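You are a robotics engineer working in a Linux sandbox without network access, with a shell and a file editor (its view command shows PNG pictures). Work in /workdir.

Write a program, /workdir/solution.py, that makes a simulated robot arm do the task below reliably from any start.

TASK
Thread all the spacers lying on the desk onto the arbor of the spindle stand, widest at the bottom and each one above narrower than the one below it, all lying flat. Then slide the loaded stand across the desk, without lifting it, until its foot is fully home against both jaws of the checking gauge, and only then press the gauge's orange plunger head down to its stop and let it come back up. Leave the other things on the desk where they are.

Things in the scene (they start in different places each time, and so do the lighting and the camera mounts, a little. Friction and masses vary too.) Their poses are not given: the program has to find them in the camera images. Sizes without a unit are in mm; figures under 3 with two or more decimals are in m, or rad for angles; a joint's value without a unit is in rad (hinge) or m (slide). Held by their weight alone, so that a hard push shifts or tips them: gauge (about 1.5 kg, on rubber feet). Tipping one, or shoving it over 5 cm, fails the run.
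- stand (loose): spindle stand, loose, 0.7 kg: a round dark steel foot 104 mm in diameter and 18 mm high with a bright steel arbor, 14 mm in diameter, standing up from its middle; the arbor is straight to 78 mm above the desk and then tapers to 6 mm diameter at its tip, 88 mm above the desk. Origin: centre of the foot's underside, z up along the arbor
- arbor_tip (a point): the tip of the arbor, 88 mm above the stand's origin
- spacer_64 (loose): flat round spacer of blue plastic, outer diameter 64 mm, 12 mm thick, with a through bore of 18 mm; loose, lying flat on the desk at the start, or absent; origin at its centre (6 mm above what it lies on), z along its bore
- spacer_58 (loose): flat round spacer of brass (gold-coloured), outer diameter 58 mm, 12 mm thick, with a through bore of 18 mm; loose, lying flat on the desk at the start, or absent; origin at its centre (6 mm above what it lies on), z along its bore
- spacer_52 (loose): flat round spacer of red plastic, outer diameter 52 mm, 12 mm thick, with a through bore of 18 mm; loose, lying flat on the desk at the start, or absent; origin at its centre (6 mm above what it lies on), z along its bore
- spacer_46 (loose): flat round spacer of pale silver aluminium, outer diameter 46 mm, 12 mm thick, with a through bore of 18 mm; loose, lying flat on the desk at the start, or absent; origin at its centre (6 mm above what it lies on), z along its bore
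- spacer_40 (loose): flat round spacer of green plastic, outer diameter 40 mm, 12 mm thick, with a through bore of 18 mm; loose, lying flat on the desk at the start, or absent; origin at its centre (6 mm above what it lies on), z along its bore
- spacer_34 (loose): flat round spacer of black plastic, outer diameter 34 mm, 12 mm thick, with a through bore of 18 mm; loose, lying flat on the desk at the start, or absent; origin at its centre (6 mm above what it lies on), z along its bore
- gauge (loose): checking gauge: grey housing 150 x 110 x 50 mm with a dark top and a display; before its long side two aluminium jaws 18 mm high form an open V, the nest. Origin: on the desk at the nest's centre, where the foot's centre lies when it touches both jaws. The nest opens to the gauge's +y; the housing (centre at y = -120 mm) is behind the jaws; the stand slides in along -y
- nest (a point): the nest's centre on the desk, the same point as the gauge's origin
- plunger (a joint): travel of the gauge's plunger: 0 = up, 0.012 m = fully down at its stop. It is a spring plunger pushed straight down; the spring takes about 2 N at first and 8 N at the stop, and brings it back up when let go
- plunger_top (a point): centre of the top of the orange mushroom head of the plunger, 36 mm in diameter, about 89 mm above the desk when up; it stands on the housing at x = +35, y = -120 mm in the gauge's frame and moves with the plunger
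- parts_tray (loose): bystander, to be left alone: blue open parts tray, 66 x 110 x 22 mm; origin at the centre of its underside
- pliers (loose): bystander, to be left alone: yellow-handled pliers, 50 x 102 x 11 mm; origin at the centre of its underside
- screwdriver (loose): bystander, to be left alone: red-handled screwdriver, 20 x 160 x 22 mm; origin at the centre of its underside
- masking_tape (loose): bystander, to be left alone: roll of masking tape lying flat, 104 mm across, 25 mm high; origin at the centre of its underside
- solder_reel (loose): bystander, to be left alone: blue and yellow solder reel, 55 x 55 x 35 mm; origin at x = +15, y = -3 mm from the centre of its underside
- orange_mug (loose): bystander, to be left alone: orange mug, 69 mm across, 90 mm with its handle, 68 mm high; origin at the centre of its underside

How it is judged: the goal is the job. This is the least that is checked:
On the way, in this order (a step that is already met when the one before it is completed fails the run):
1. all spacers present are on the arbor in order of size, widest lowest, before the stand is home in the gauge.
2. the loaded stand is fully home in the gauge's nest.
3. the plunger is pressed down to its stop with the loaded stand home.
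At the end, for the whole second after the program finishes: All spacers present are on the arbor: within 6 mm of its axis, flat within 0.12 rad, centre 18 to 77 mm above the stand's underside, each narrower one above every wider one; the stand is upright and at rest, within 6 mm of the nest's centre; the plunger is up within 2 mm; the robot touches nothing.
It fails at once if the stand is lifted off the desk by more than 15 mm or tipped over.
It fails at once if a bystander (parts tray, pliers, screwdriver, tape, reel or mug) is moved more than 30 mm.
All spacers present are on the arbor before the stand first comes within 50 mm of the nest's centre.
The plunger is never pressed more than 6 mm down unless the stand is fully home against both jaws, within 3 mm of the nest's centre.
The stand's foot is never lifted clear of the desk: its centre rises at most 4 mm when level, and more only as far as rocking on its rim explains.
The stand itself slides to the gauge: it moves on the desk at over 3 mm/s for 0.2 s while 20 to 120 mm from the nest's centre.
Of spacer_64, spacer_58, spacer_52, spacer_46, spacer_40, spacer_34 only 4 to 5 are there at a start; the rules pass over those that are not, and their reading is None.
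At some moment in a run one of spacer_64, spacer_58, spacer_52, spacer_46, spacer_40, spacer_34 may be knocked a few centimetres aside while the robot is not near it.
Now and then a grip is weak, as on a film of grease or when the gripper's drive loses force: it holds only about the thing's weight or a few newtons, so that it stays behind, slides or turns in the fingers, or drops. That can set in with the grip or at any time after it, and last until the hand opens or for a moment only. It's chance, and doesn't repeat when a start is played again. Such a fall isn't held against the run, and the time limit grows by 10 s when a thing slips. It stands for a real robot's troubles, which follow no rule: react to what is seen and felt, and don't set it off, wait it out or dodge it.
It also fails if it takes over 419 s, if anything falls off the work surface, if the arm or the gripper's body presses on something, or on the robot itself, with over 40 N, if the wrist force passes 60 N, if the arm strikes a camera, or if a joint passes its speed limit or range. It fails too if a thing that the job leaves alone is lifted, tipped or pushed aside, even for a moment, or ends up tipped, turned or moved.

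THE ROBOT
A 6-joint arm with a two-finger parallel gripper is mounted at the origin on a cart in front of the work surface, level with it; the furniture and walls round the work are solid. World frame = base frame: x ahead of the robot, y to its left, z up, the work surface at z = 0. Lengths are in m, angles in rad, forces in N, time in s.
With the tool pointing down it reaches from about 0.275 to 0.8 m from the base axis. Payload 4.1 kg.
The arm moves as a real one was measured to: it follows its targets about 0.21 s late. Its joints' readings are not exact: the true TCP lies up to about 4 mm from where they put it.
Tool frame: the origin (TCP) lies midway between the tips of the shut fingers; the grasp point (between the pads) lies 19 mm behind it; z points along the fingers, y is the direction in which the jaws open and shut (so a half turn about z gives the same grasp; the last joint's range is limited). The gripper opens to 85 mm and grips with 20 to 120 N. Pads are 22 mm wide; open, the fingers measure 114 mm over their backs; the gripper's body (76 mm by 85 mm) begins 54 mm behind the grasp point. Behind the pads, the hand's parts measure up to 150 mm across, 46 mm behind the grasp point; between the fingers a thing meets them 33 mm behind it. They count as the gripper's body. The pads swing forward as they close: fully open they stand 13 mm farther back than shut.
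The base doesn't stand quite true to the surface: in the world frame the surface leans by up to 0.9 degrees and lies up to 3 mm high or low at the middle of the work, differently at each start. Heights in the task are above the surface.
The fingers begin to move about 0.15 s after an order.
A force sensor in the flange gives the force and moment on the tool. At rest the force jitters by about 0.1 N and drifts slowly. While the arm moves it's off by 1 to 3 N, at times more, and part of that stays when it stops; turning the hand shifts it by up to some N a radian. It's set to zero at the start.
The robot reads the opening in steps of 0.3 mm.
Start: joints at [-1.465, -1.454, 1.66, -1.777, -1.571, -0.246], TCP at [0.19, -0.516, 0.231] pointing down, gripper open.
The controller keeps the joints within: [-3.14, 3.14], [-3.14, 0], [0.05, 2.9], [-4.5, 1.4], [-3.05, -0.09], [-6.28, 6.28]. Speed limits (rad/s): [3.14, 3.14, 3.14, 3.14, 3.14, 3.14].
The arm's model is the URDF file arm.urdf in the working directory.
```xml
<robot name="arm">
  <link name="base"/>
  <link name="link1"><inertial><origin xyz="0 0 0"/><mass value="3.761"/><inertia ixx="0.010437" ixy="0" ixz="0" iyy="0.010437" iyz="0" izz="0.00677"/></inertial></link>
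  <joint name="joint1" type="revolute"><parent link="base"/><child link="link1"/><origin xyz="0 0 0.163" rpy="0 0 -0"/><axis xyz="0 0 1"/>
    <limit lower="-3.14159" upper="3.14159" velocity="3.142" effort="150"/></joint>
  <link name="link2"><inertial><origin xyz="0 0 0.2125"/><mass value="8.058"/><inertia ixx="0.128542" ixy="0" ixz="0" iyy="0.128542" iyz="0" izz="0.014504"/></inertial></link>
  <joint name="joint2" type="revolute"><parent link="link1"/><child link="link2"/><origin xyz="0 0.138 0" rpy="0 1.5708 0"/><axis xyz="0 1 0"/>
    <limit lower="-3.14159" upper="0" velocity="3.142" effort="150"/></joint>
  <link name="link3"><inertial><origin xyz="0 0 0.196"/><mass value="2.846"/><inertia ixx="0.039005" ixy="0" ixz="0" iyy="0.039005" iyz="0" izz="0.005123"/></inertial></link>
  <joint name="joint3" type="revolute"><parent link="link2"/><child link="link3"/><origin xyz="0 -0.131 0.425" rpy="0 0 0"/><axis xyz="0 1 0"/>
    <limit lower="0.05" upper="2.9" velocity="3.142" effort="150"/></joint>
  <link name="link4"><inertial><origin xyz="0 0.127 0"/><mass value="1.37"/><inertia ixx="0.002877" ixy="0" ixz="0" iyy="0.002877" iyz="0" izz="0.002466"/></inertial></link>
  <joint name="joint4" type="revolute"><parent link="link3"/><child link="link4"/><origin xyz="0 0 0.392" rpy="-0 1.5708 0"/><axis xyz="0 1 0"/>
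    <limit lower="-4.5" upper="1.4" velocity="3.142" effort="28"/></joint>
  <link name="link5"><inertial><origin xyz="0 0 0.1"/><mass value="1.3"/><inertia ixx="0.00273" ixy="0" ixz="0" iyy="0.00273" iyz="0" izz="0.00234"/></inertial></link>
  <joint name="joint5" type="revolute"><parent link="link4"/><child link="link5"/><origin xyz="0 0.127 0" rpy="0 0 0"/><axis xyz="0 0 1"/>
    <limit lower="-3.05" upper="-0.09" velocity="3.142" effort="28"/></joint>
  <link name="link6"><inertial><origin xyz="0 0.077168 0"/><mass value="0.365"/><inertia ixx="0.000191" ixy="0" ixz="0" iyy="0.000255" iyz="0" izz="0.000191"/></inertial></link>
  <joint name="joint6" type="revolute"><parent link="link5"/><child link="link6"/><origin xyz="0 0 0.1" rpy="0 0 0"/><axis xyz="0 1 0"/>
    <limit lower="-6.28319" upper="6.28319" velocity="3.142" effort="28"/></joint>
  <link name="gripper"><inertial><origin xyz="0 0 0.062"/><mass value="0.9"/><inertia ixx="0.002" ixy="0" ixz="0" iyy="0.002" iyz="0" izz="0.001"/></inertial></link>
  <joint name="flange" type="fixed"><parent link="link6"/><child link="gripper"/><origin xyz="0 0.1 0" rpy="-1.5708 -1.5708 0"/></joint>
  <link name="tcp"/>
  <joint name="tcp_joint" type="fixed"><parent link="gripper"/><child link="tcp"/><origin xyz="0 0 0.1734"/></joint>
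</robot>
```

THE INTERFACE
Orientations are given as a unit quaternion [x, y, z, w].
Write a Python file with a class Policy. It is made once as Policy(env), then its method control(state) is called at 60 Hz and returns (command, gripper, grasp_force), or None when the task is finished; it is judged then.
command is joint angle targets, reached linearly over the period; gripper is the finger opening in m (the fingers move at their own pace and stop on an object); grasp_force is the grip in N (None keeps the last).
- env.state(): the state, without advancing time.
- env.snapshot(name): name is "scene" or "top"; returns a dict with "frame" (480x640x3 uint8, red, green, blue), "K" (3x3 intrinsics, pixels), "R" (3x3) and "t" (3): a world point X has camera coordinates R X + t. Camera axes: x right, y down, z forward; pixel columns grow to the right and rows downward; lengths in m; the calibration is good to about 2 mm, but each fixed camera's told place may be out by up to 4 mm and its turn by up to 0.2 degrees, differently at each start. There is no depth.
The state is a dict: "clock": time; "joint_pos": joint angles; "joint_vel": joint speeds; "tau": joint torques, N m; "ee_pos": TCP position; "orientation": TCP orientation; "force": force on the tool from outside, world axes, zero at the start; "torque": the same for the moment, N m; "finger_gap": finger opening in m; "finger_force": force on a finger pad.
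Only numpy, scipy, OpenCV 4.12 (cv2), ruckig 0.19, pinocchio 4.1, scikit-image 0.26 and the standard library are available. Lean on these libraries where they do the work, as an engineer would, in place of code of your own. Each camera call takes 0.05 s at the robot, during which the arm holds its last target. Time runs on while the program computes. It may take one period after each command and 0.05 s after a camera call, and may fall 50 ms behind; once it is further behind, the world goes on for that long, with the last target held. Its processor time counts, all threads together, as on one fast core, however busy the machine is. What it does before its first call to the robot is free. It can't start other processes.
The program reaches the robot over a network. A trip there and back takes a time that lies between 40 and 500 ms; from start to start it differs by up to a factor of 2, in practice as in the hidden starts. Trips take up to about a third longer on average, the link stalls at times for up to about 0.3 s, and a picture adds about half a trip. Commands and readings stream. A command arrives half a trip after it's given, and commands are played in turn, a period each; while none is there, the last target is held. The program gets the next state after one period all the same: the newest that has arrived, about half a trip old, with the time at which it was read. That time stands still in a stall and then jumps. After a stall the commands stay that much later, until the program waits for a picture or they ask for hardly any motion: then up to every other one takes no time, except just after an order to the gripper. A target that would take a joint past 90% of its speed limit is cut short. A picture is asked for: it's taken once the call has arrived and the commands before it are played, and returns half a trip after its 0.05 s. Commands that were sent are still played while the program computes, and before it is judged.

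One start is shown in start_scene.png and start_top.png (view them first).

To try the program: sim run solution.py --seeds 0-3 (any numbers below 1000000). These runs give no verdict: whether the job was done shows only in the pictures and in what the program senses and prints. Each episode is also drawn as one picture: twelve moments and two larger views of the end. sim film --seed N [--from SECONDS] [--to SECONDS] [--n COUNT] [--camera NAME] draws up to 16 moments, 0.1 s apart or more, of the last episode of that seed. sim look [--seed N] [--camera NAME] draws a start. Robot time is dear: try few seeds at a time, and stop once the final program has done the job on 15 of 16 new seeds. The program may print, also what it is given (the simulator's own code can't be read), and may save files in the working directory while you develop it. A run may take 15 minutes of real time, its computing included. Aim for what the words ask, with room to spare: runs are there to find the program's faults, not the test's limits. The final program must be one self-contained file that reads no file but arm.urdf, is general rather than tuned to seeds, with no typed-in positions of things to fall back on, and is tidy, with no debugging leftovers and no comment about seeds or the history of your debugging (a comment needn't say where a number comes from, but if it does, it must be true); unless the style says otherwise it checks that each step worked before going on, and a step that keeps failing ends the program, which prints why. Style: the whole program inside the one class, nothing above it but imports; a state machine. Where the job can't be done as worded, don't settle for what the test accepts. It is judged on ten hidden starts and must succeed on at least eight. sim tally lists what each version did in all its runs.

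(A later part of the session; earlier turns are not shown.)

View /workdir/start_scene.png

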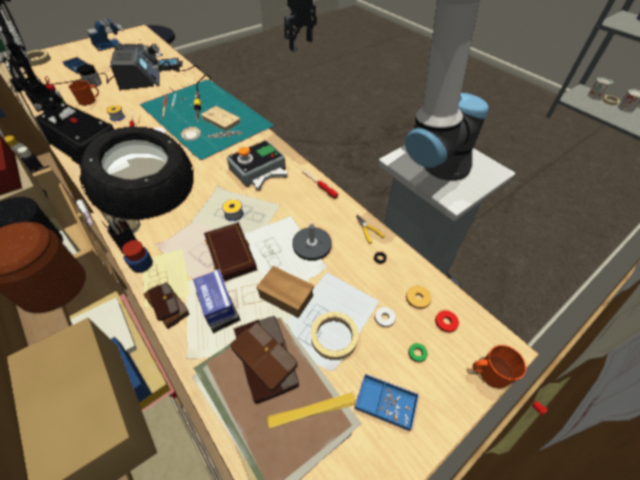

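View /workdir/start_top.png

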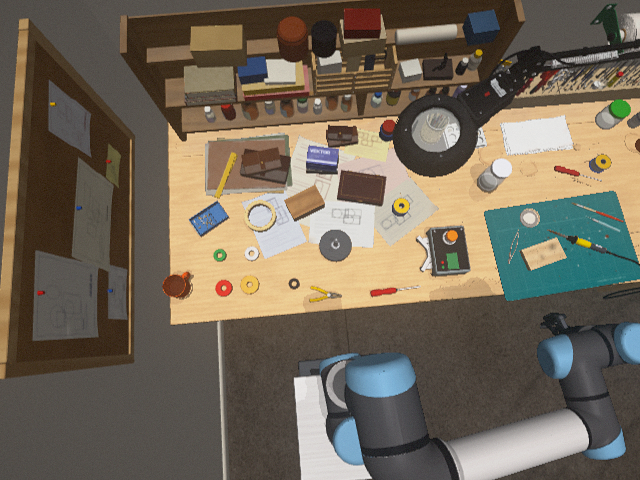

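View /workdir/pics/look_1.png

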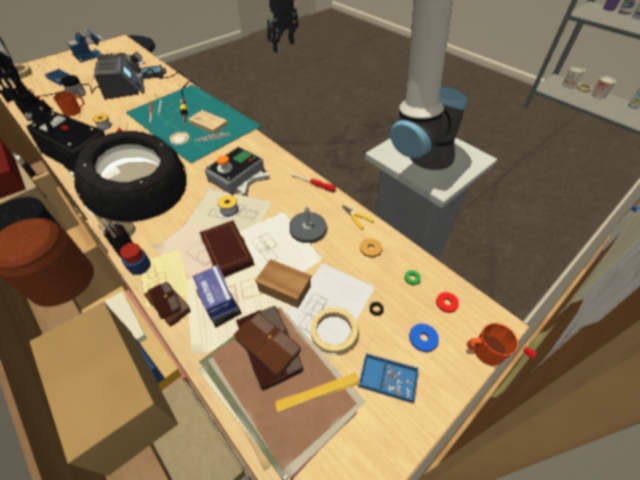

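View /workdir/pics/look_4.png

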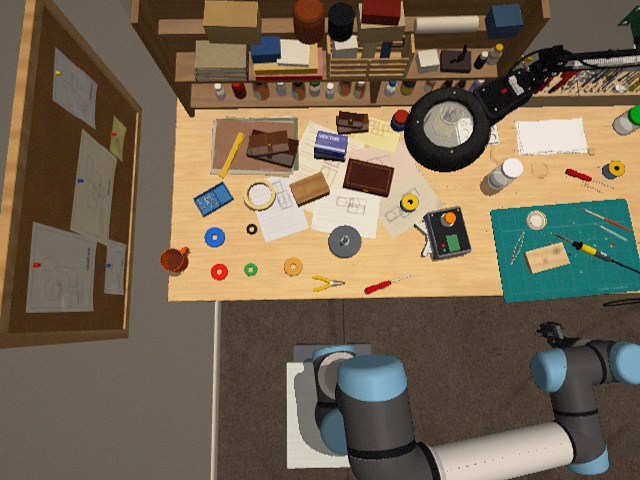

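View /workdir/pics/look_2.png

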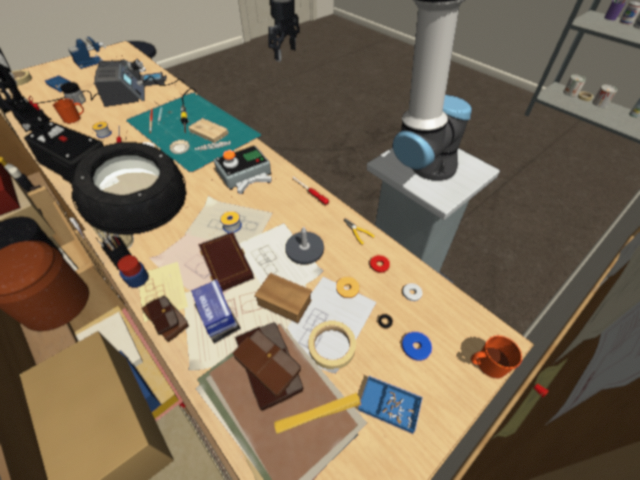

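```bash
cd /workdir; mkdir -p dev data; cat > dev/cap.py <<'E'
import numpy as np, os, pickle, time
class Policy:
    def __init__(s, env):
        s.env=env
    def control(s, st):
        d={'state':st,'top':[],'scene':[]}
        for i in range(3):
            for c in ('top','scene'):
                d[c].append(s.env.snapshot(c))
                print(c, s.env.state()['clock'])
        n=len([f for f in os.listdir('data') if f.startswith('cap')])
        pickle.dump(d,open('data/cap%03d_%d.pkl'%(n,os.getpid()),'wb'))
        if n<1: print(st, [(c,d[c][0]['K'],d[c][0]['R'],d[c][0]['t'],d[c][0].keys()) for c in ('top','scene')])
        return None
E
time sim run dev/cap.py --seeds 0-0; ls data pics
```

```text
seed 0: ran (5.58 s)
  peaks (forces smoothed over 0.04 s; joint_speed as a share of its limit): {'wrist_N': 0.01, 'joint_speed': 0.0}
  printed:
    top 0.525
    scene 1.2833
    top 1.9167
    scene 2.625
    top 3.3083
    scene 4.0417
    {'clock': 0.0, 'joint_pos': array([-1.465104, -1.4535  ,  1.660008, -1.777296, -1.5708  , -0.246108]), 'joint_vel': array([ 8.73855088e-04, -5.50004396e-04, -1.96175839e-03, -3.69764986e-04,
           -1.58906765e-03, -6.07246749e-05]), 'tau': array([-1.16004282e-01, -2.75655868e+01, -2.27015173e+01, -2.56153944e+00,
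           -4.09045965e-03,  1.40390152e-02]), 'ee_pos': array([ 0.18952322, -0.51629272,  0.23130186]), 'orientation': array([ 8.19935494e-01, -5.72455925e-01, -4.11677115e-06, -1.93886116e-06]), 'force': array([0., 0., 0.]), 'torque': array([-9.06956475e-05, -1.27611674e-03,  7.71936285e-04]), 'finger_force': 0.0, 'finger_gap': 0.085466} [('top', array([[435.65801977,   0.        , 321.39743467],
           [  0.        , 435.65801977, 241.11180198],
           [  0.        ,   0.        ,   1.        ]]), array([[-0.00311896, -0.99996967, -0.00713708],
           [-0.97904037,  0.00450695, -0.20361642],
           [ 0.20364241,  0.00635242, -0.97902473]]), array([0.07083027, 0.53998541, 1.28698069]), dict_keys(['frame', 'K', 'R', 't'])), ('scene', array([[364.7023196 ,   0.        , 323.60017678],
           [  0.        , 364.7023196 , 235.92109747],
           [  0.        ,   0.        ,   1.        ]]), array([[-0.71134355,  0.70280858, -0.00710377],
           [ 0.52872547,  0.52843248, -0.66423527],
           [-0.46307638, -0.47625542, -0.74748983]]), array([ 0.33082738, -0.233173  ,  1.21249272]), dict_keys(['frame', 'K', 'R', 't']))]
1 run
data:
cap000_984.pkl

pics:
look_1.png
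look_2.png
look_3.png
look_4.png

real	0m10.620s
user	0m0.024s
sys	0m0.007s
```

```bash
cd /workdir; sed -i 's/range(3)/range(2)/; /print(c, s.env/d' dev/cap.py; sim run dev/cap.py --seeds 1-11 | grep seed; ls data pics; sim tally
```

```text
seed 1: ran (2.85 s)
seed 2: ran (3.15 s)
seed 3: ran (2.99 s)
seed 4: ran (3.12 s)
seed 5: ran (3.33 s)
seed 6: ran (3.78 s)
seed 7: ran (3.35 s)
seed 8: ran (4.1 s)
seed 9: ran (2.99 s)
seed 10: ran (3.03 s)
seed 11: ran (3.39 s)
data:
cap000_984.pkl
cap001_1018.pkl
cap002_1022.pkl
cap003_1016.pkl
cap004_1019.pkl
cap005_1048.pkl
cap006_1051.pkl
cap007_1054.pkl
cap008_1062.pkl
cap009_1087.pkl
cap010_1081.pkl
cap011_1084.pkl

pics:
look_1.png
look_2.png
look_3.png
look_4.png
version 1, dev/cap.py: 1 runs, on seeds 0; peak wrist force 0 N, highest fall 0 mm, largest shift of a thing to be left alone 0 mm
version 2, dev/cap.py: 11 runs, on seeds 1-11; peak wrist force 0 N, highest fall 0 mm, largest shift of a thing to be left alone 0 mm
The program as it stands hasn't run.
```

```bash
cd /workdir; cat > dev/u.py <<'E'
import numpy as np, cv2, pickle, glob
def load(): return [pickle.load(open(f,'rb')) for f in sorted(glob.glob('/workdir/data/cap*.pkl'))]
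def rect(s,z=0.,x=(0.2,0.75),y=(-0.5,0.65),res=0.001):
    xs=np.arange(x[1],x[0],-res); ys=np.arange(y[1],y[0],-res)
    X,Y=np.meshgrid(xs,ys,indexing='ij')
    P=np.stack([X,Y,np.full_like(X,z)],-1)@s['R'].T+s['t']
    p=P@s['K'].T
    return cv2.remap(s['frame'],(p[...,0]/p[...,2]).astype('f4'),(p[...,1]/p[...,2]).astype('f4'),cv2.INTER_CUBIC)
def save(n,im): cv2.imwrite('/workdir/pics/'+n+'.png',im[...,::-1])
E
cat > dev/a.py <<'E'
from u import *
D=load()
for d in D:
    print([ (np.round(-d[c][0]['R'].T@d[c][0]['t'],3), round(d[c][0]['K'][0,0])) for c in ('top','scene')], np.std(d['top'][0]['frame'].astype(float)-d['top'][1]['frame'])/1.41, np.std(d['scene'][0]['frame'].astype(float)-d['scene'][1]['frame'])/1.41)
save('a',np.vstack([rect(D[0]['top'][0],0.012),rect(D[0]['scene'][0],0.012)]))
ims=[rect(d['top'][0],0.012,x=(0.22,0.68),res=0.0018) for d in D]
save('b',np.vstack([np.hstack(ims[i:i+3]) for i in range(0,12,3)]))
E
python3 dev/a.py
```

View /workdir/pics/a.png

View /workdir/pics/b.png

```text
[(array([0.267, 0.06 , 1.37 ]), 436), (array([0.92 , 0.468, 0.754]), 365)] 2.510426860729296 0.6778385992278484
[(array([0.25 , 0.039, 1.39 ]), 436), (array([0.914, 0.465, 0.763]), 365)] 2.601541402337151 0.7471505595713755
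[(array([0.248, 0.047, 1.38 ]), 436), (array([0.913, 0.48 , 0.768]), 365)] 2.550574981768481 0.7534453790028993
[(array([0.286, 0.061, 1.368]), 436), (array([0.945, 0.493, 0.747]), 365)] 2.6362235926411324 0.7289423504298318
[(array([0.283, 0.062, 1.367]), 436), (array([0.938, 0.497, 0.77 ]), 365)] 2.6354142367229865 0.7201573923369112
[(array([0.245, 0.041, 1.391]), 436), (array([0.926, 0.491, 0.755]), 365)] 2.666951751288805 0.7572939050813776
[(array([0.268, 0.036, 1.396]), 436), (array([0.945, 0.499, 0.772]), 365)] 2.661886706636647 0.7108643491928998
[(array([0.261, 0.054, 1.361]), 436), (array([0.901, 0.47 , 0.755]), 365)] 2.9001367899679376 0.7249549371166949
[(array([0.25 , 0.068, 1.383]), 436), (array([0.908, 0.494, 0.766]), 365)] 2.614646106632283 0.702600386803732
[(array([0.238, 0.065, 1.357]), 436), (array([0.903, 0.501, 0.768]), 365)] 2.6505362111059805 0.7700130445287601
[(array([0.255, 0.061, 1.39 ]), 436), (array([0.925, 0.51 , 0.742]), 365)] 2.6235271054057847 0.7144286872942331
[(array([0.271, 0.049, 1.399]), 436), (array([0.914, 0.49 , 0.747]), 365)] 2.4191978650429733 0.6771574497742264
```

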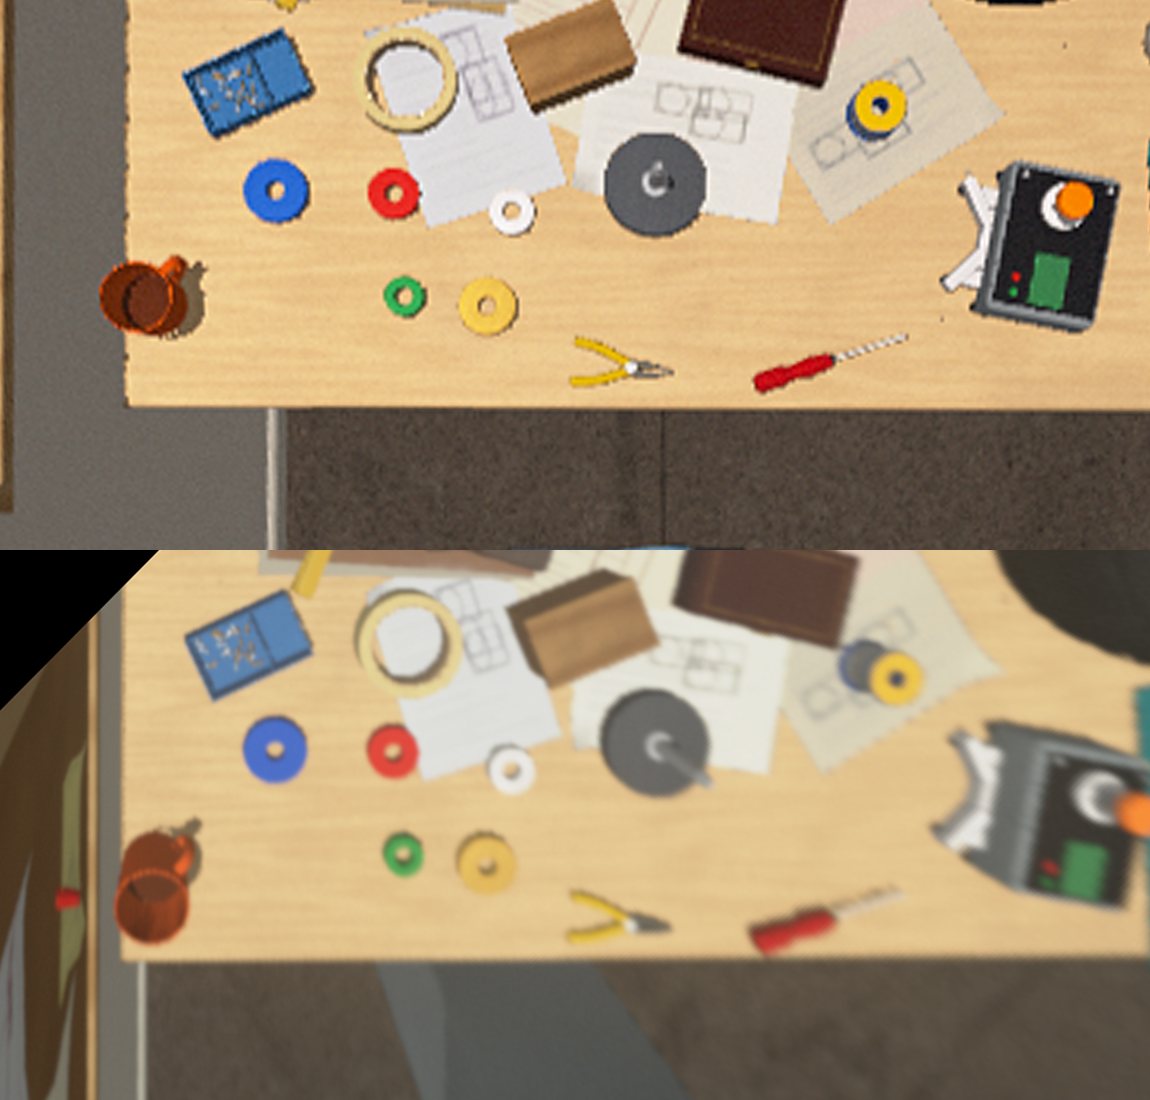

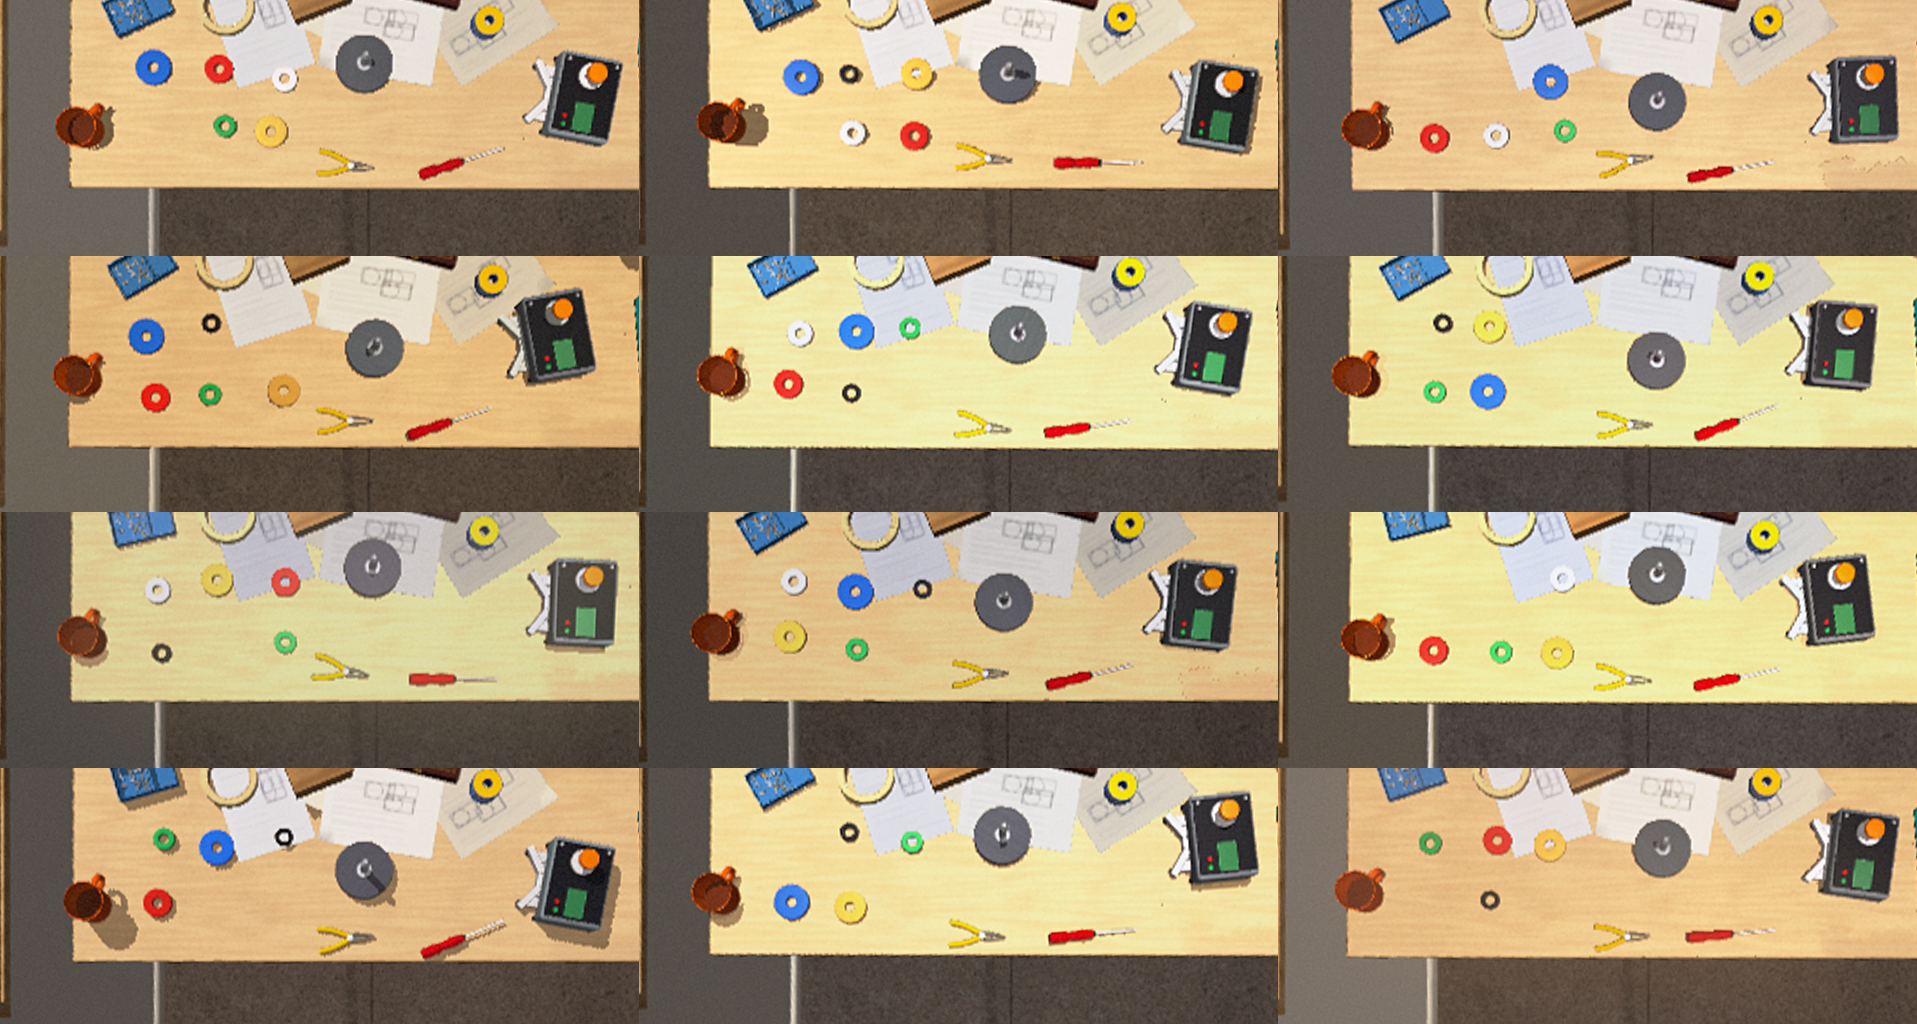

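```bash
cd /workdir; cat > dev/a.py <<'E'
from u import *
D=load()
rows=[]
for i in (8,0,5,9):
    d=D[i]
    rows.append(np.hstack([rect(d[c][0],0.012,x=(0.36,0.62),y=(-0.08,0.45),res=0.0007) for c in ('top','scene')]))
save('a',np.vstack(rows))
rows=[]
for i in (2,3,9):
    d=D[i]
    rows.append(np.hstack([rect(d[c][0],z,x=(0.37,0.65),y=(-0.52,-0.22),res=0.0006) for c,z in (('top',.018),('top',.05),('scene',.018))]))
save('b',np.vstack(rows))
def tri(d,a,b):
    P=[d[c][0]['K']@np.c_[d[c][0]['R'],d[c][0]['t']] for c in ('top','scene')]
    X=cv2.triangulatePoints(P[0],P[1],np.array(a,float).reshape(2,1),np.array(b,float).reshape(2,1)); return (X[:3]/X[3]).ravel()
import cv2
for i,d in enumerate(D):
    if np.abs(d['top'][0]['frame'].astype(int)-cv2.imread('/workdir/pics/look_4.png')[...,::-1]).mean()<6: print(i,tri(d,(447,125),(130,172)))
E
python3 dev/a.py
```

View /workdir/pics/a.png

View /workdir/pics/b.png

```text
3 [ 0.82186712 -0.31969263  0.18219612]
```

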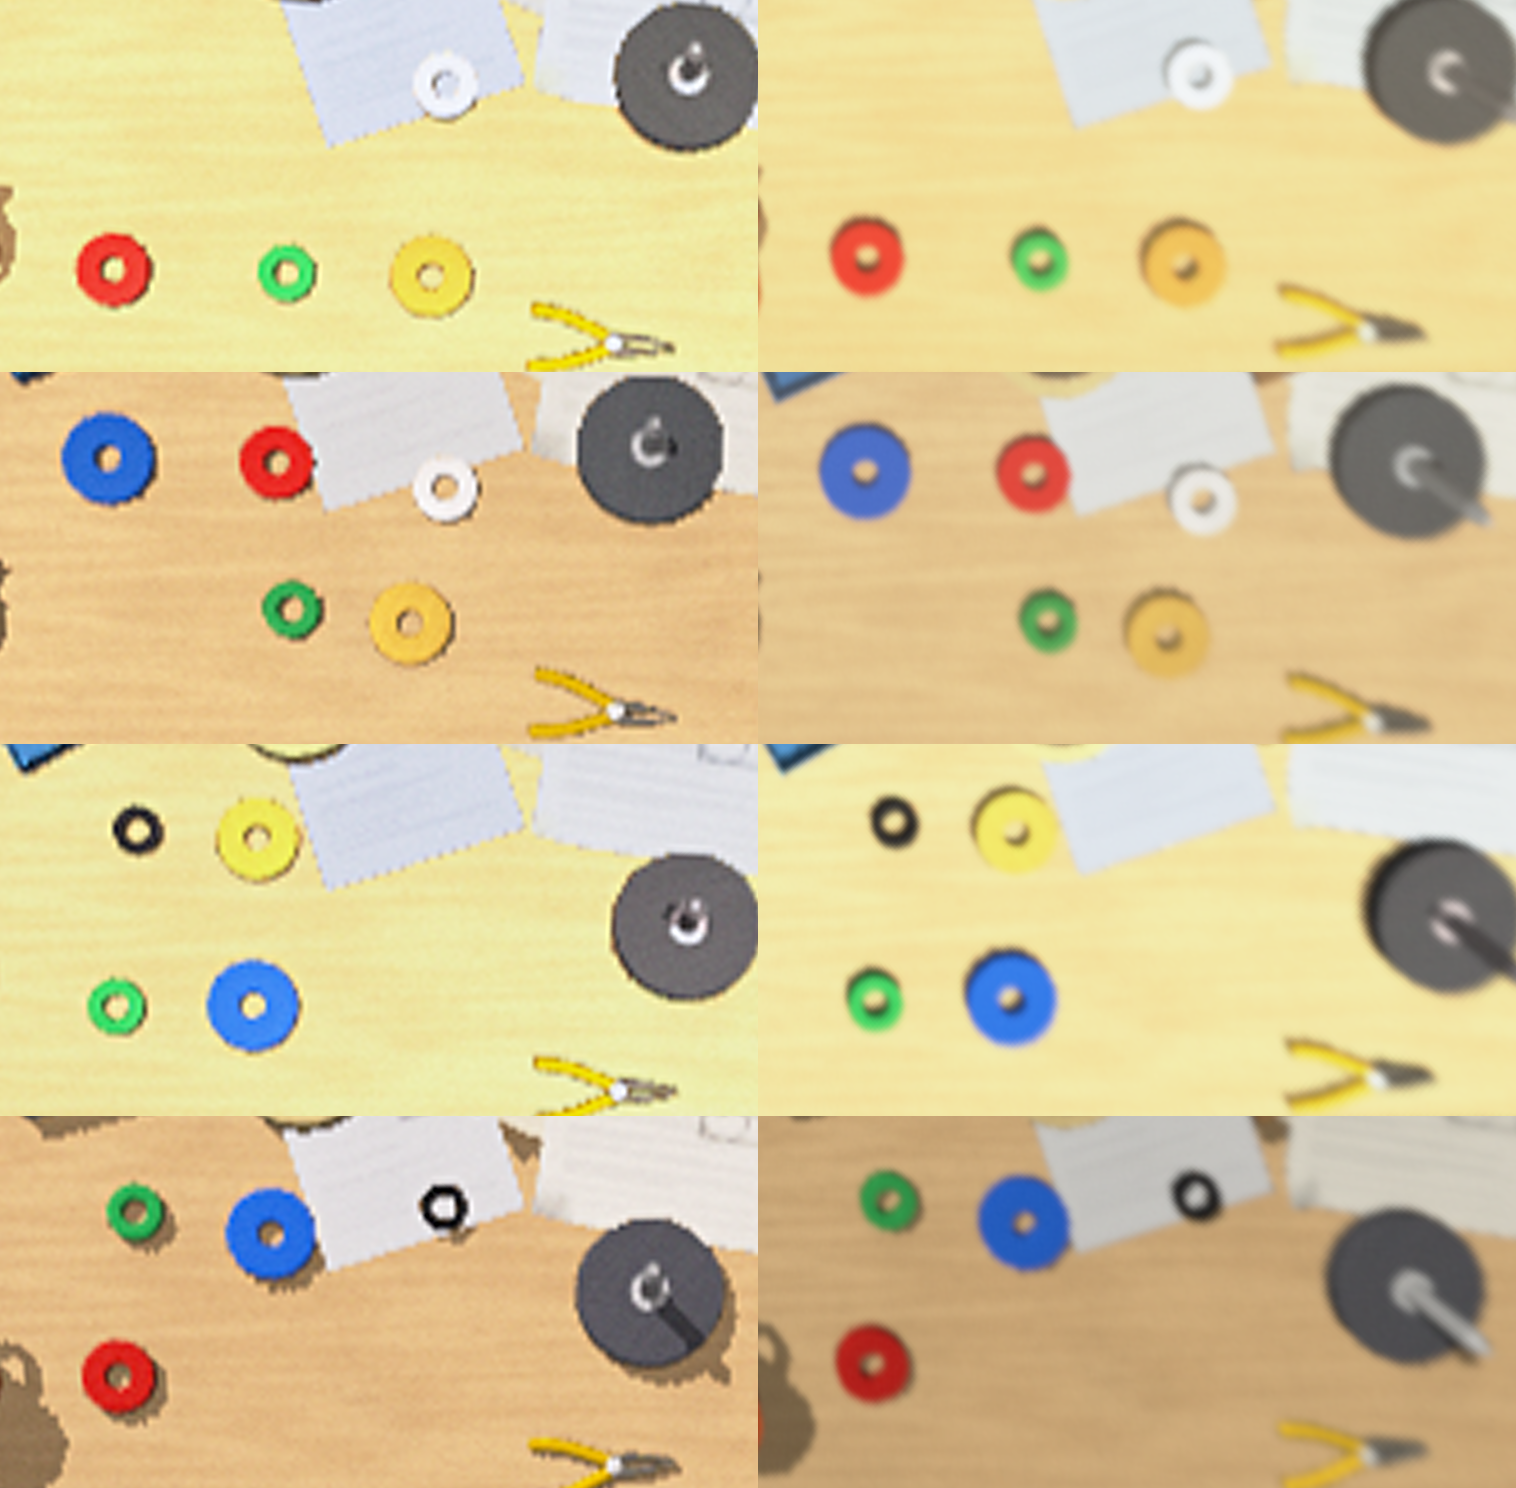

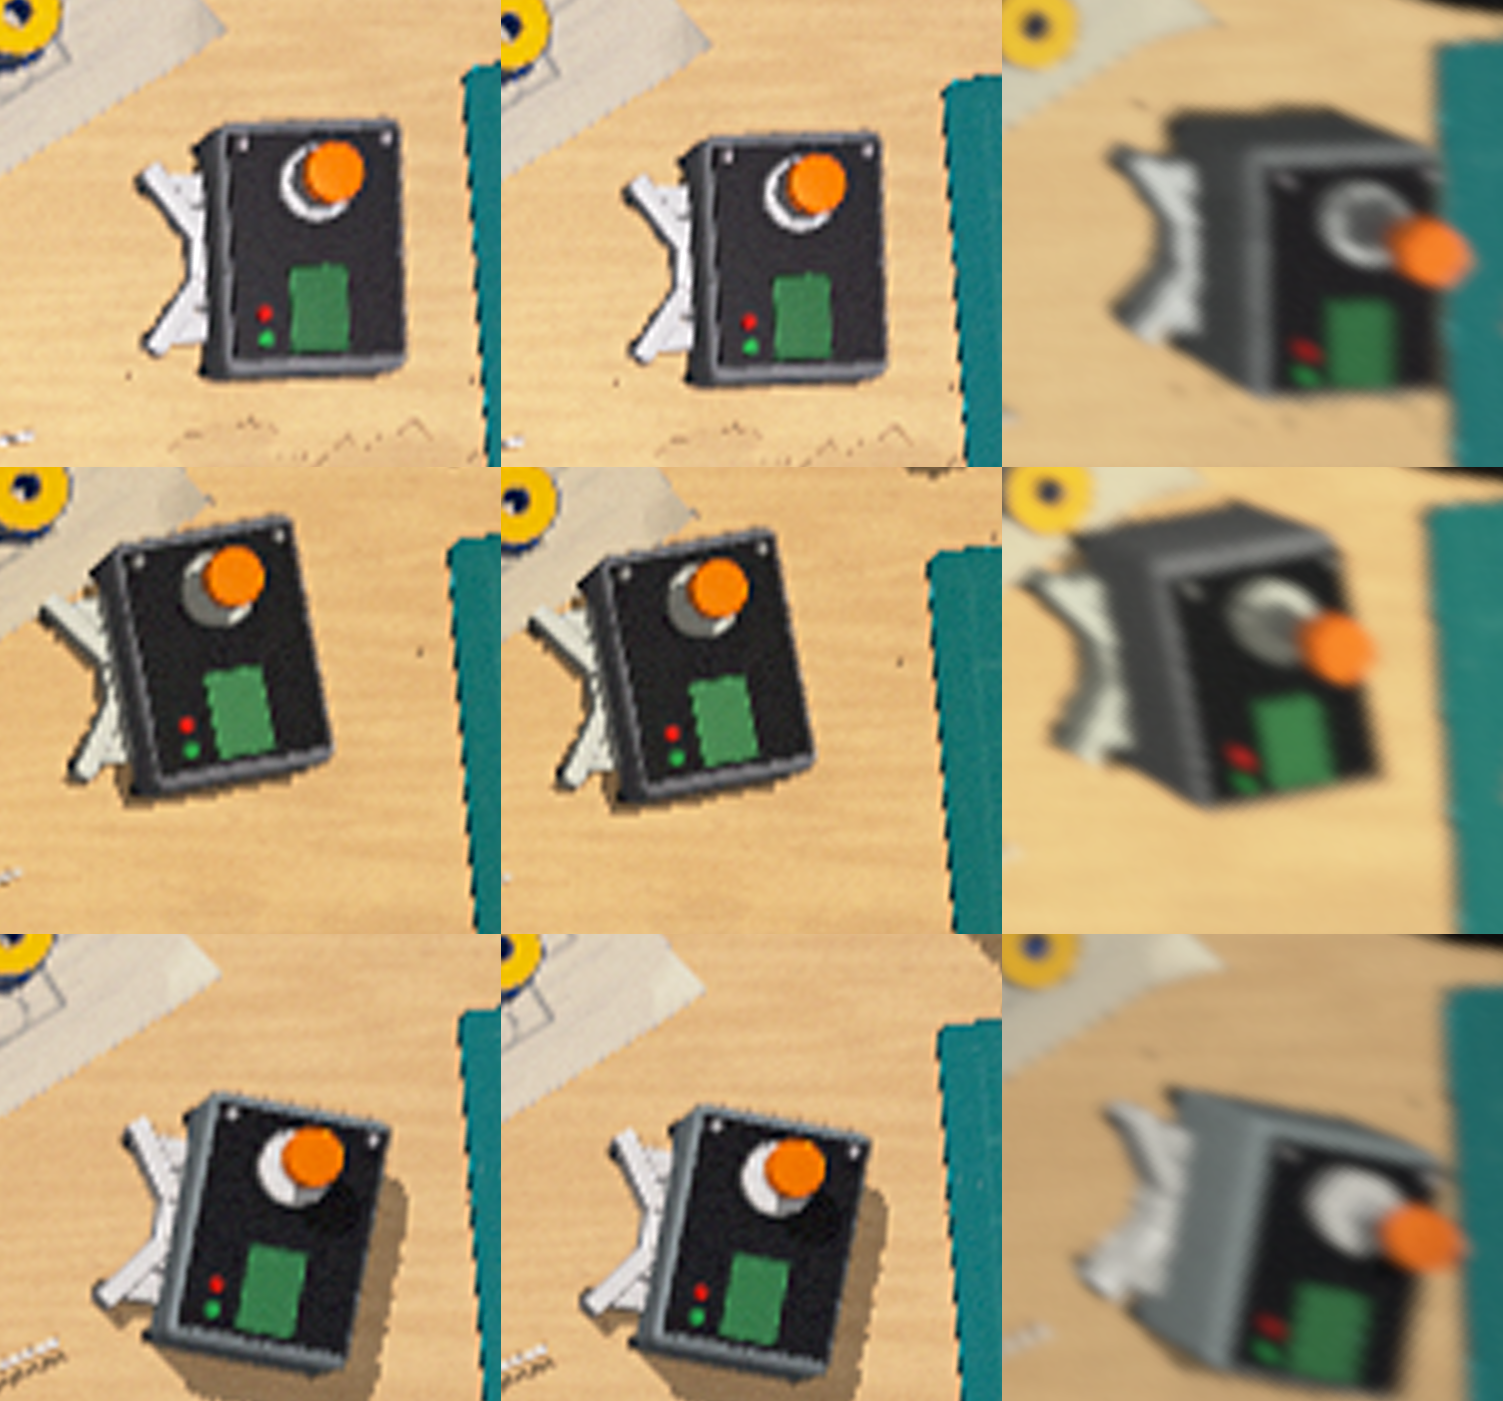

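```bash
cd /workdir; cat > dev/probe.py <<'E'
import numpy as np, pinocchio as pin, pickle, os
from ruckig import Ruckig, InputParameter, Trajectory
class Policy:
    def __init__(s, env):
        s.env=env; s.m=pin.buildModelFromUrdf('arm.urdf'); s.d=s.m.createData(); s.f=s.m.getFrameId('tcp'); s.g=None; s.log=[]; s.gap=0.085
    def ik(s,p):
        c,n=np.cos(p[3]),np.sin(p[3])
        R=np.array([[c,n,0],[n,-c,0],[0,0,-1.]])
        for _ in range(3):
            J=pin.computeFrameJacobian(s.m,s.d,s.q,s.f,pin.LOCAL_WORLD_ALIGNED); pin.framesForwardKinematics(s.m,s.d,s.q); M=s.d.oMf[s.f]
            s.q=s.q+np.linalg.solve(J,np.r_[p[:3]-M.translation,pin.log3(R@M.rotation.T)])
        s.p=np.array(p)
    def move(s,p,v=0.4):
        i=InputParameter(4); i.current_position=list(s.p); i.target_position=list(p); i.max_velocity=[v]*3+[1.5]; i.max_acceleration=[0.8]*3+[3]; i.max_jerk=[5]*3+[20]
        t=Trajectory(4); Ruckig(4).calculate(i,t)
        for k in range(int(t.duration*60)+1):
            s.ik(np.array(t.at_time(min((k+1)/60,t.duration))[0])); yield
    def wait(s,t):
        for _ in range(int(t*60)): yield
    def run(s):
        s.q=s.st['joint_pos'].copy(); pin.framesForwardKinematics(s.m,s.d,s.q); M=s.d.oMf[s.f]
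        s.p=np.r_[M.translation,np.arctan2(M.rotation[1,0],M.rotation[0,0])]; print(s.p)
        for gap in (0.0,0.06):
            s.gap=gap
            yield from s.move([0.47,-0.15,0.2 if gap==0 else 0.02,-1.2])
            yield from s.move([0.47,-0.15,0.009 if gap==0 else zc-0.001,-1.2])
            yield from s.wait(1.5)
            f0=s.st['force'].copy()
            while s.st['force'][2]-f0[2]<5 and s.p[2]>-0.02:
                s.ik(s.p-[0,0,0.0015/60,0]); yield
            zc=s.st['ee_pos'][2]; print(gap,s.p,s.st['ee_pos'],s.st['finger_gap'])
            yield from s.wait(0.8)
            yield from s.move(s.p+[0,0,0.01,0])
        yield from s.wait(1)
        pickle.dump(s.log,open('data/probe.pkl','wb'))
    def control(s, st):
        s.st=st
        if s.g is None: s.g=s.run()
        try: next(s.g)
        except StopIteration: return None
        s.log.append(np.r_[st['clock'],s.p[:3],st['ee_pos'],st['force'],st['finger_gap'],st['finger_force'],s.gap] if hasattr(s,'p') else None)
        return s.q,s.gap,20
E
sim run dev/probe.py --seeds 0; python3 -c "
import pickle,numpy as np
np.set_printoptions(precision=2,suppress=True,linewidth=200)
L=np.array(pickle.load(open('data/probe.pkl','rb')))
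L[:,1:7]*=1000;L[:,10]*=1000;L[:,12]*=1000
for i in range(0,len(L),9): print('%.2f'%(i/60),L[i])
"
```

```text
seed 0: ran (20.18 s)
  peaks (forces smoothed over 0.04 s; joint_speed as a share of its limit): {'wrist_N': 32.44, 'joint_speed': 0.31}
  printed:
    [ 0.18952254 -0.51629219  0.23129953 -1.21899233]
    0.0 [ 0.47   -0.15    0.0013 -1.2   ] [ 0.47003103 -0.15001291  0.00236983] 0.0
    0.06 [ 0.47       -0.15       -0.00380517 -1.2       ] [ 0.47005806 -0.15000821 -0.00269869] 0.060098000000000006
seed 0 drawn, picture: /workdir/pics/film_13_0.png
1 run
0.00 [   0.    189.53 -516.29  231.3   189.52 -516.29  231.3     0.      0.      0.     85.47    0.      0.  ]
0.15 [   0.    193.38 -512.43  229.11  189.52 -516.29  231.3     0.      0.      0.     85.47    0.      0.  ]
0.30 [   0.07  212.78 -493.03  225.86  189.53 -516.29  231.3     0.01    0.19   -0.16   85.47    0.      0.  ]
0.45 [   0.23  247.55 -455.63  222.61  189.52 -516.3   231.31   -0.06   -0.04   -0.11   85.47    0.      0.  ]
0.60 [   0.36  285.94 -401.56  219.36  189.58 -516.27  231.28   -0.06   -0.44    0.14   85.47    0.      0.  ]
0.75 [   0.53  324.34 -341.63  216.11  192.23 -513.57  229.86   -1.12   -0.75   -1.26   67.35    0.      0.  ]
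0.90 [   0.68  362.73 -281.63  212.86  203.67 -502.35  227.44   -3.11   -0.4     0.11   45.3     0.      0.  ]
1.05 [   0.84  401.12 -224.49  209.61  232.   -473.35  224.3    -1.21   -2.29   -0.24   19.03    0.      0.  ]
1.20 [   0.96  438.05 -182.    206.36  259.4  -440.26  221.99   -2.24   -2.04   -0.78    1.21    0.      0.  ]
1.35 [   1.09  462.48 -157.52  203.1   293.21 -393.18  219.31   -0.83   -0.31   -0.05    0.      0.      0.  ]
1.50 [   1.29  469.83 -150.17  200.17  344.62 -315.66  214.92   -2.43   -1.22   -0.29    0.      0.      0.  ]
1.65 [   1.42  470.   -150.    199.52  376.48 -267.26  212.12   -1.39    0.41   -2.09    0.      0.      0.  ]
1.80 [   1.58  470.   -150.    189.74  417.4  -211.74  208.54    0.05    2.13    0.51    0.      0.      0.  ]
1.95 [   1.74  470.   -150.    162.34  448.1  -175.36  205.11    1.18    1.45    0.03    0.      0.      0.  ]
2.10 [   1.86  470.   -150.    118.32  461.09 -160.35  202.55    0.95   -0.37   -0.56    0.      0.      0.  ]
2.25 [   2.02  470.   -150.     69.62  468.04 -152.31  200.03   -0.09    0.93   -0.55    0.      0.      0.  ]
2.40 [   2.19  470.   -150.     32.31  469.68 -150.53  191.75   -0.83    0.22   -0.24    0.      0.      0.  ]
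2.55 [   2.33  470.   -150.     12.88  470.24 -150.35  178.79   -0.1     0.91    1.53    0.      0.      0.  ]
2.70 [   2.48  470.   -150.      9.    470.86 -150.6   148.24   -1.16    0.6     0.49    0.      0.      0.  ]
2.85 [   2.62  470.   -150.      9.    471.34 -150.88  104.91    0.01   -0.63   -0.16    0.      0.      0.  ]
3.00 [   2.78  470.   -150.      9.    471.12 -150.75   59.8     1.56    0.45   -2.9     0.      0.      0.  ]
3.15 [   2.92  470.   -150.      9.    470.53 -150.36   30.83    1.27   -0.03   -1.24    0.      0.      0.  ]
3.30 [   3.08  470.   -150.      9.    470.07 -150.07   15.38    0.4     0.9    -0.26    0.      0.      0.  ]
3.45 [   3.18  470.   -150.      9.    470.01 -150.02   11.39   -0.3    -0.4    -0.62    0.      0.      0.  ]
3.60 [   3.35  470.   -150.      9.    470.   -150.      9.48   -0.45   -0.16    0.64    0.      0.      0.  ]
3.75 [   3.48  470.   -150.      9.    470.   -150.      9.14   -0.73    0.18    0.44    0.      0.      0.  ]
3.90 [   3.69  470.   -150.      9.    470.   -150.      9.02   -0.66    0.16    0.09    0.      0.      0.  ]
4.05 [   3.8   470.   -150.      9.    470.   -150.      9.01   -0.75    0.21    0.12    0.      0.      0.  ]
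4.20 [   3.98  470.   -150.      9.    470.   -150.      9.     -0.63    0.09    0.26    0.      0.      0.  ]
4.35 [   4.12  470.   -150.      8.83  470.   -150.      9.     -0.84    0.2     0.35    0.      0.      0.  ]
4.50 [   4.29  470.   -150.      8.6   470.   -150.      9.     -0.97    0.29    0.1     0.      0.      0.  ]
4.65 [   4.43  470.   -150.      8.38  470.   -150.      9.01   -0.83    0.39    0.32    0.      0.      0.  ]
4.80 [   4.58  470.   -150.      8.15  470.   -150.      8.99   -0.78    0.26    0.11    0.      0.      0.  ]
4.95 [   4.7   470.   -150.      7.93  470.   -150.01    8.92   -0.94    0.41    0.34    0.      0.      0.  ]
5.10 [   4.89  470.   -150.      7.7   470.   -150.      8.67   -0.65    0.22   -0.08    0.      0.      0.  ]
5.25 [   5.04  470.   -150.      7.48  470.   -150.      8.45   -1.04   -0.24    0.08    0.      0.      0.  ]
5.40 [   5.18  470.   -150.      7.25  470.   -150.01    8.24   -0.76    0.08   -0.04    0.      0.      0.  ]
5.55 [   5.33  470.   -150.      7.03  470.01 -150.      8.03   -0.89   -0.03    0.25    0.      0.      0.  ]
5.70 [   5.46  470.   -150.      6.8   470.   -150.      7.85   -1.01   -0.36    0.22    0.      0.      0.  ]
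5.85 [   5.64  470.   -150.      6.58  470.01 -150.      7.6    -0.81    0.06    0.02    0.      0.      0.  ]
6.00 [   5.79  470.   -150.      6.35  470.   -150.      7.37   -0.49   -0.38    0.46    0.      0.      0.  ]
6.15 [   5.94  470.   -150.      6.13  470.   -150.      7.12   -0.44    0.02   -0.13    0.      0.      0.  ]
6.30 [   6.04  470.   -150.      5.9   470.   -150.      6.95   -0.38   -0.04    0.13    0.      0.      0.  ]
6.45 [   6.24  470.   -150.      5.68  470.   -150.01    6.64   -0.65    0.52   -0.3     0.      0.      0.  ]
6.60 [   6.38  470.   -150.      5.45  470.   -149.99    6.42   -0.31    0.27   -0.23    0.      0.      0.  ]
6.75 [   6.52  470.   -150.      5.23  470.   -150.      6.22   -0.45    0.07   -0.07    0.      0.      0.  ]
6.90 [   6.65  470.   -150.      5.    470.   -150.      6.04   -0.37    0.19   -0.19    0.      0.      0.  ]
7.05 [   6.84  470.   -150.      4.78  470.   -150.      5.76   -0.58    0.52   -0.14    0.      0.      0.  ]
7.20 [   6.99  470.   -150.      4.55  470.   -150.01    5.53   -0.24    0.62    0.12    0.      0.      0.  ]
7.35 [   7.13  470.   -150.      4.33  470.   -150.01    5.34   -0.88    0.56   -0.03    0.      0.      0.  ]
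7.50 [   7.29  470.   -150.      4.1   470.   -150.      5.1    -0.67    0.87   -0.33    0.      0.      0.  ]
7.65 [   7.44  470.   -150.      3.88  470.01 -150.      4.86   -0.6     0.46   -0.25    0.      0.      0.  ]
7.80 [   7.58  470.   -150.      3.65  469.99 -150.      4.67   -0.11    0.6    -0.2     0.      0.      0.  ]
7.95 [   7.74  470.   -150.      3.43  470.   -150.      4.41   -0.06    0.7    -0.14    0.      0.      0.  ]
8.10 [   7.88  470.   -150.      3.2   470.   -150.      4.22    0.18    0.88   -0.45    0.      0.      0.  ]
8.25 [   8.04  470.   -150.      2.98  470.01 -150.      3.99   -0.06    0.81   -0.18    0.      0.      0.  ]
8.40 [   8.18  470.   -150.      2.75  470.   -150.01    3.76    0.23    0.82   -0.01    0.      0.      0.  ]
8.55 [   8.33  470.   -150.      2.53  470.   -150.      3.51    0.1    -0.08    0.17    0.      0.      0.  ]
8.70 [   8.49  470.   -150.      2.3   470.   -150.01    3.27    0.14    0.33    0.1     0.      0.      0.  ]
8.85 [   8.62  470.   -150.      2.08  470.   -150.      3.07   -0.29   -0.08    0.23    0.      0.      0.  ]
9.00 [   8.78  470.   -150.      1.85  470.   -150.      2.84    0.16    0.55    0.06    0.      0.      0.  ]
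9.15 [   8.94  470.   -150.      1.63  470.01 -150.      2.62   -0.07    0.22    0.11    0.      0.      0.  ]
9.30 [   9.08  470.   -150.      1.4   470.01 -150.01    2.4    -1.37    0.54    2.17    0.      0.95    0.  ]
9.45 [   9.22  470.   -150.      1.3   470.04 -150.01    2.35   -3.67    1.59    7.38    0.      3.66    0.  ]
9.60 [   9.39  470.   -150.      1.3   470.07 -150.02    2.3    -6.77    3.8    14.09    0.      6.88    0.  ]
9.75 [   9.5   470.   -150.      1.3   470.09 -150.03    2.27   -8.39    4.36   17.36    0.      8.65    0.  ]
9.90 [   9.64  470.   -150.      1.3   470.11 -150.04    2.22  -10.5     5.58   23.28    0.     11.52    0.  ]
10.05 [   9.82  470.   -150.      1.3   470.13 -150.04    2.19  -12.92    6.67   27.8     0.     13.84    0.  ]
10.20 [   9.97  470.   -150.      1.33  470.14 -150.03    2.18  -13.58    7.     28.84    0.     14.23    0.  ]
10.35 [  10.14  470.   -150.      5.47  470.14 -150.04    2.18  -13.86    7.17   29.12    0.     14.33    0.  ]
10.50 [  10.29  470.   -150.     11.05  470.14 -150.05    2.18  -13.59    6.8    29.03    0.     14.34    0.  ]
10.65 [  10.42  470.   -150.     11.55  470.14 -150.04    2.18  -13.77    6.99   29.36    0.     14.35   60.  ]
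10.80 [  10.59  470.   -150.     16.81  470.08 -150.01    2.26   -8.99    4.67   18.3     0.      8.87   60.  ]
10.95 [  10.71  470.   -150.     20.    469.98 -149.96    3.55   -0.24   -0.37    0.3     0.      0.     60.  ]
11.10 [  10.89  470.   -150.     18.03  470.05 -150.03    8.87   -0.2     0.      0.25    0.      0.     60.  ]
11.25 [  11.    470.   -150.      7.91  470.03 -150.02   10.51    0.14    0.35   -1.35    1.51    0.     60.  ]
11.40 [  11.18  470.   -150.      1.54  469.98 -149.99   14.58   -0.87    0.36   -1.54   28.39    0.     60.  ]
11.55 [  11.32  470.   -150.      1.37  470.06 -150.03   18.16   -1.42   -0.13   -0.79   49.53    0.     60.  ]
11.70 [  11.48  470.   -150.      1.37  470.1  -150.06   18.56   -0.8     0.35   -1.01   60.1     0.     60.  ]
11.85 [  11.62  470.   -150.      1.37  470.11 -150.06   13.64   -1.     -0.11    0.47   60.1     0.     60.  ]
12.00 [  11.79  470.   -150.      1.37  469.99 -150.      5.24   -0.1    -0.04   -0.6    60.1     0.     60.  ]
12.15 [  11.94  470.   -150.      1.37  469.97 -149.98    2.35    0.54    0.52   -0.18   60.1     0.     60.  ]
12.30 [  12.09  470.   -150.      1.37  469.99 -150.      1.61    0.47    0.24   -0.02   60.1     0.     60.  ]
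12.45 [  12.23  470.   -150.      1.37  470.   -150.      1.44    0.13    0.38   -0.16   60.1     0.     60.  ]
12.60 [  12.37  470.   -150.      1.37  470.   -150.      1.38    0.23    0.23   -0.12   60.1     0.     60.  ]
12.75 [  12.53  470.   -150.      1.37  470.01 -150.      1.38    0.04    0.45    0.     60.1     0.     60.  ]
12.90 [  12.69  470.   -150.      1.37  470.   -150.      1.38   -0.07    0.22   -0.16   60.1     0.     60.  ]
13.05 [  12.81  470.   -150.      1.24  470.   -150.      1.37    0.38    0.79   -0.07   60.1     0.     60.  ]
13.20 [  12.99  470.   -150.      1.02  469.99 -150.      1.37    0.11    0.2     0.23   60.1     0.     60.  ]
13.35 [  13.12  470.   -150.      0.79  470.   -149.99    1.37    0.15    0.18   -0.18   60.1     0.     60.  ]
13.50 [  13.29  470.   -150.      0.57  470.   -150.      1.37   -0.16    0.41   -0.03   60.1     0.     60.  ]
13.65 [  13.38  470.   -150.      0.34  470.   -150.      1.33    0.07    0.36   -0.3    60.1     0.     60.  ]
13.80 [  13.58  470.   -150.      0.12  470.01 -150.01    1.09   -0.23    0.51    0.09   60.1     0.     60.  ]
13.95 [  13.74  470.   -150.     -0.11  470.   -150.      0.85    0.01    0.13   -0.05   60.1     0.     60.  ]
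14.10 [  13.88  470.   -150.     -0.33  470.   -150.      0.64   -0.06    0.23   -0.31   60.1     0.     60.  ]
14.25 [  13.99  470.   -150.     -0.56  470.   -150.      0.51   -0.39    0.27    0.43   60.1     0.     60.  ]
14.40 [  14.18  470.   -150.     -0.78  470.   -150.      0.22   -0.52    0.68    0.11   60.1     0.     60.  ]
14.55 [  14.31  470.   -150.     -1.01  470.   -150.      0.05   -0.43    0.39    0.19   60.1     0.     60.  ]
14.70 [  14.47  470.   -150.     -1.23  470.   -150.     -0.2    -0.34    0.18    0.27   60.1     0.     60.  ]
14.85 [  14.64  470.   -150.     -1.46  470.   -150.     -0.45   -0.56   -0.15   -0.22   60.1     0.     60.  ]
15.00 [  14.74  470.   -150.     -1.68  470.   -150.     -0.62   -0.48    0.1    -0.36   60.1     0.     60.  ]
15.15 [  14.93  470.   -150.     -1.91  470.01 -150.     -0.91   -0.12   -0.03   -0.21   60.1     0.     60.  ]
15.30 [  15.08  470.   -150.     -2.13  470.01 -150.     -1.14   -0.69    0.49    0.16   60.1     0.     60.  ]
15.45 [  15.24  470.   -150.     -2.36  469.99 -150.     -1.39   -0.21    0.21    0.16   60.1     0.     60.  ]
15.60 [  15.39  470.   -150.     -2.58  470.   -150.     -1.56   -0.57   -0.2     0.15   60.1     0.     60.  ]
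15.75 [  15.54  470.   -150.     -2.81  470.   -150.01   -1.78   -0.67   -0.21    0.18   60.1     0.     60.  ]
15.90 [  15.69  470.   -150.     -3.03  470.01 -150.     -2.03   -0.36   -0.18   -0.2    60.1     0.     60.  ]
16.05 [  15.81  470.   -150.     -3.26  470.   -150.     -2.22   -0.27   -0.3     0.     60.1     0.     60.  ]
16.20 [  15.98  470.   -150.     -3.48  470.   -150.     -2.48   -0.23    0.56   -0.12   60.1     0.     60.  ]
16.35 [  16.14  470.   -150.     -3.71  470.03 -150.01   -2.66   -1.4     1.      2.82   60.1     1.41   60.  ]
16.50 [  16.28  470.   -150.     -3.81  470.08 -150.01   -2.74   -4.46    2.18    7.67   60.1     3.93   60.  ]
16.65 [  16.4   470.   -150.     -3.81  470.13 -150.02   -2.79   -6.48    2.71   11.66   60.1     5.81   60.  ]
16.80 [  16.58  470.   -150.     -3.81  470.17 -150.04   -2.87   -9.08    4.4    17.88   60.1     8.84   60.  ]
16.95 [  16.73  470.   -150.     -3.81  470.2  -150.05   -2.91  -11.77    6.03   23.53   60.1    11.64   60.  ]
17.10 [  16.89  470.   -150.     -3.81  470.2  -150.05   -2.94  -13.02    6.37   25.98   60.1    13.06   60.  ]
17.25 [  17.04  470.   -150.     -3.77  470.21 -150.05   -2.94  -13.86    6.47   27.02   60.1    13.38   60.  ]
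17.40 [  17.18  470.   -150.      0.37  470.21 -150.05   -2.94  -13.51    6.85   26.9    60.1    13.45   60.  ]
17.55 [  17.3   470.   -150.      5.95  470.21 -150.05   -2.95  -13.75    6.46   26.95   60.1    13.47   60.  ]
17.70 [  17.45  470.   -150.      6.19  470.21 -150.05   -2.94  -13.68    6.82   27.2    60.1    13.48   60.  ]
17.85 [  17.64  470.   -150.      6.19  470.14 -150.01   -2.84   -8.14    3.74   13.99   60.1     7.15   60.  ]
18.00 [  17.77  470.   -150.      6.19  469.97 -149.97   -1.11   -1.17    0.58   -0.88   60.1     0.     60.  ]
18.15 [  17.94  470.   -150.      6.19  470.05 -150.04    3.93   -0.13    0.51    0.06   60.1     0.     60.  ]
18.30 [  18.08  470.   -150.      6.19  470.04 -150.02    5.58    0.35    0.46   -0.3    60.1     0.     60.  ]
18.45 [  18.23  470.   -150.      6.19  470.03 -150.02    6.06   -0.1    -0.17   -0.32   60.1     0.     60.  ]
18.60 [  18.36  470.   -150.      6.19  470.01 -150.      6.15    0.01    0.21   -0.24   60.1     0.     60.  ]
```

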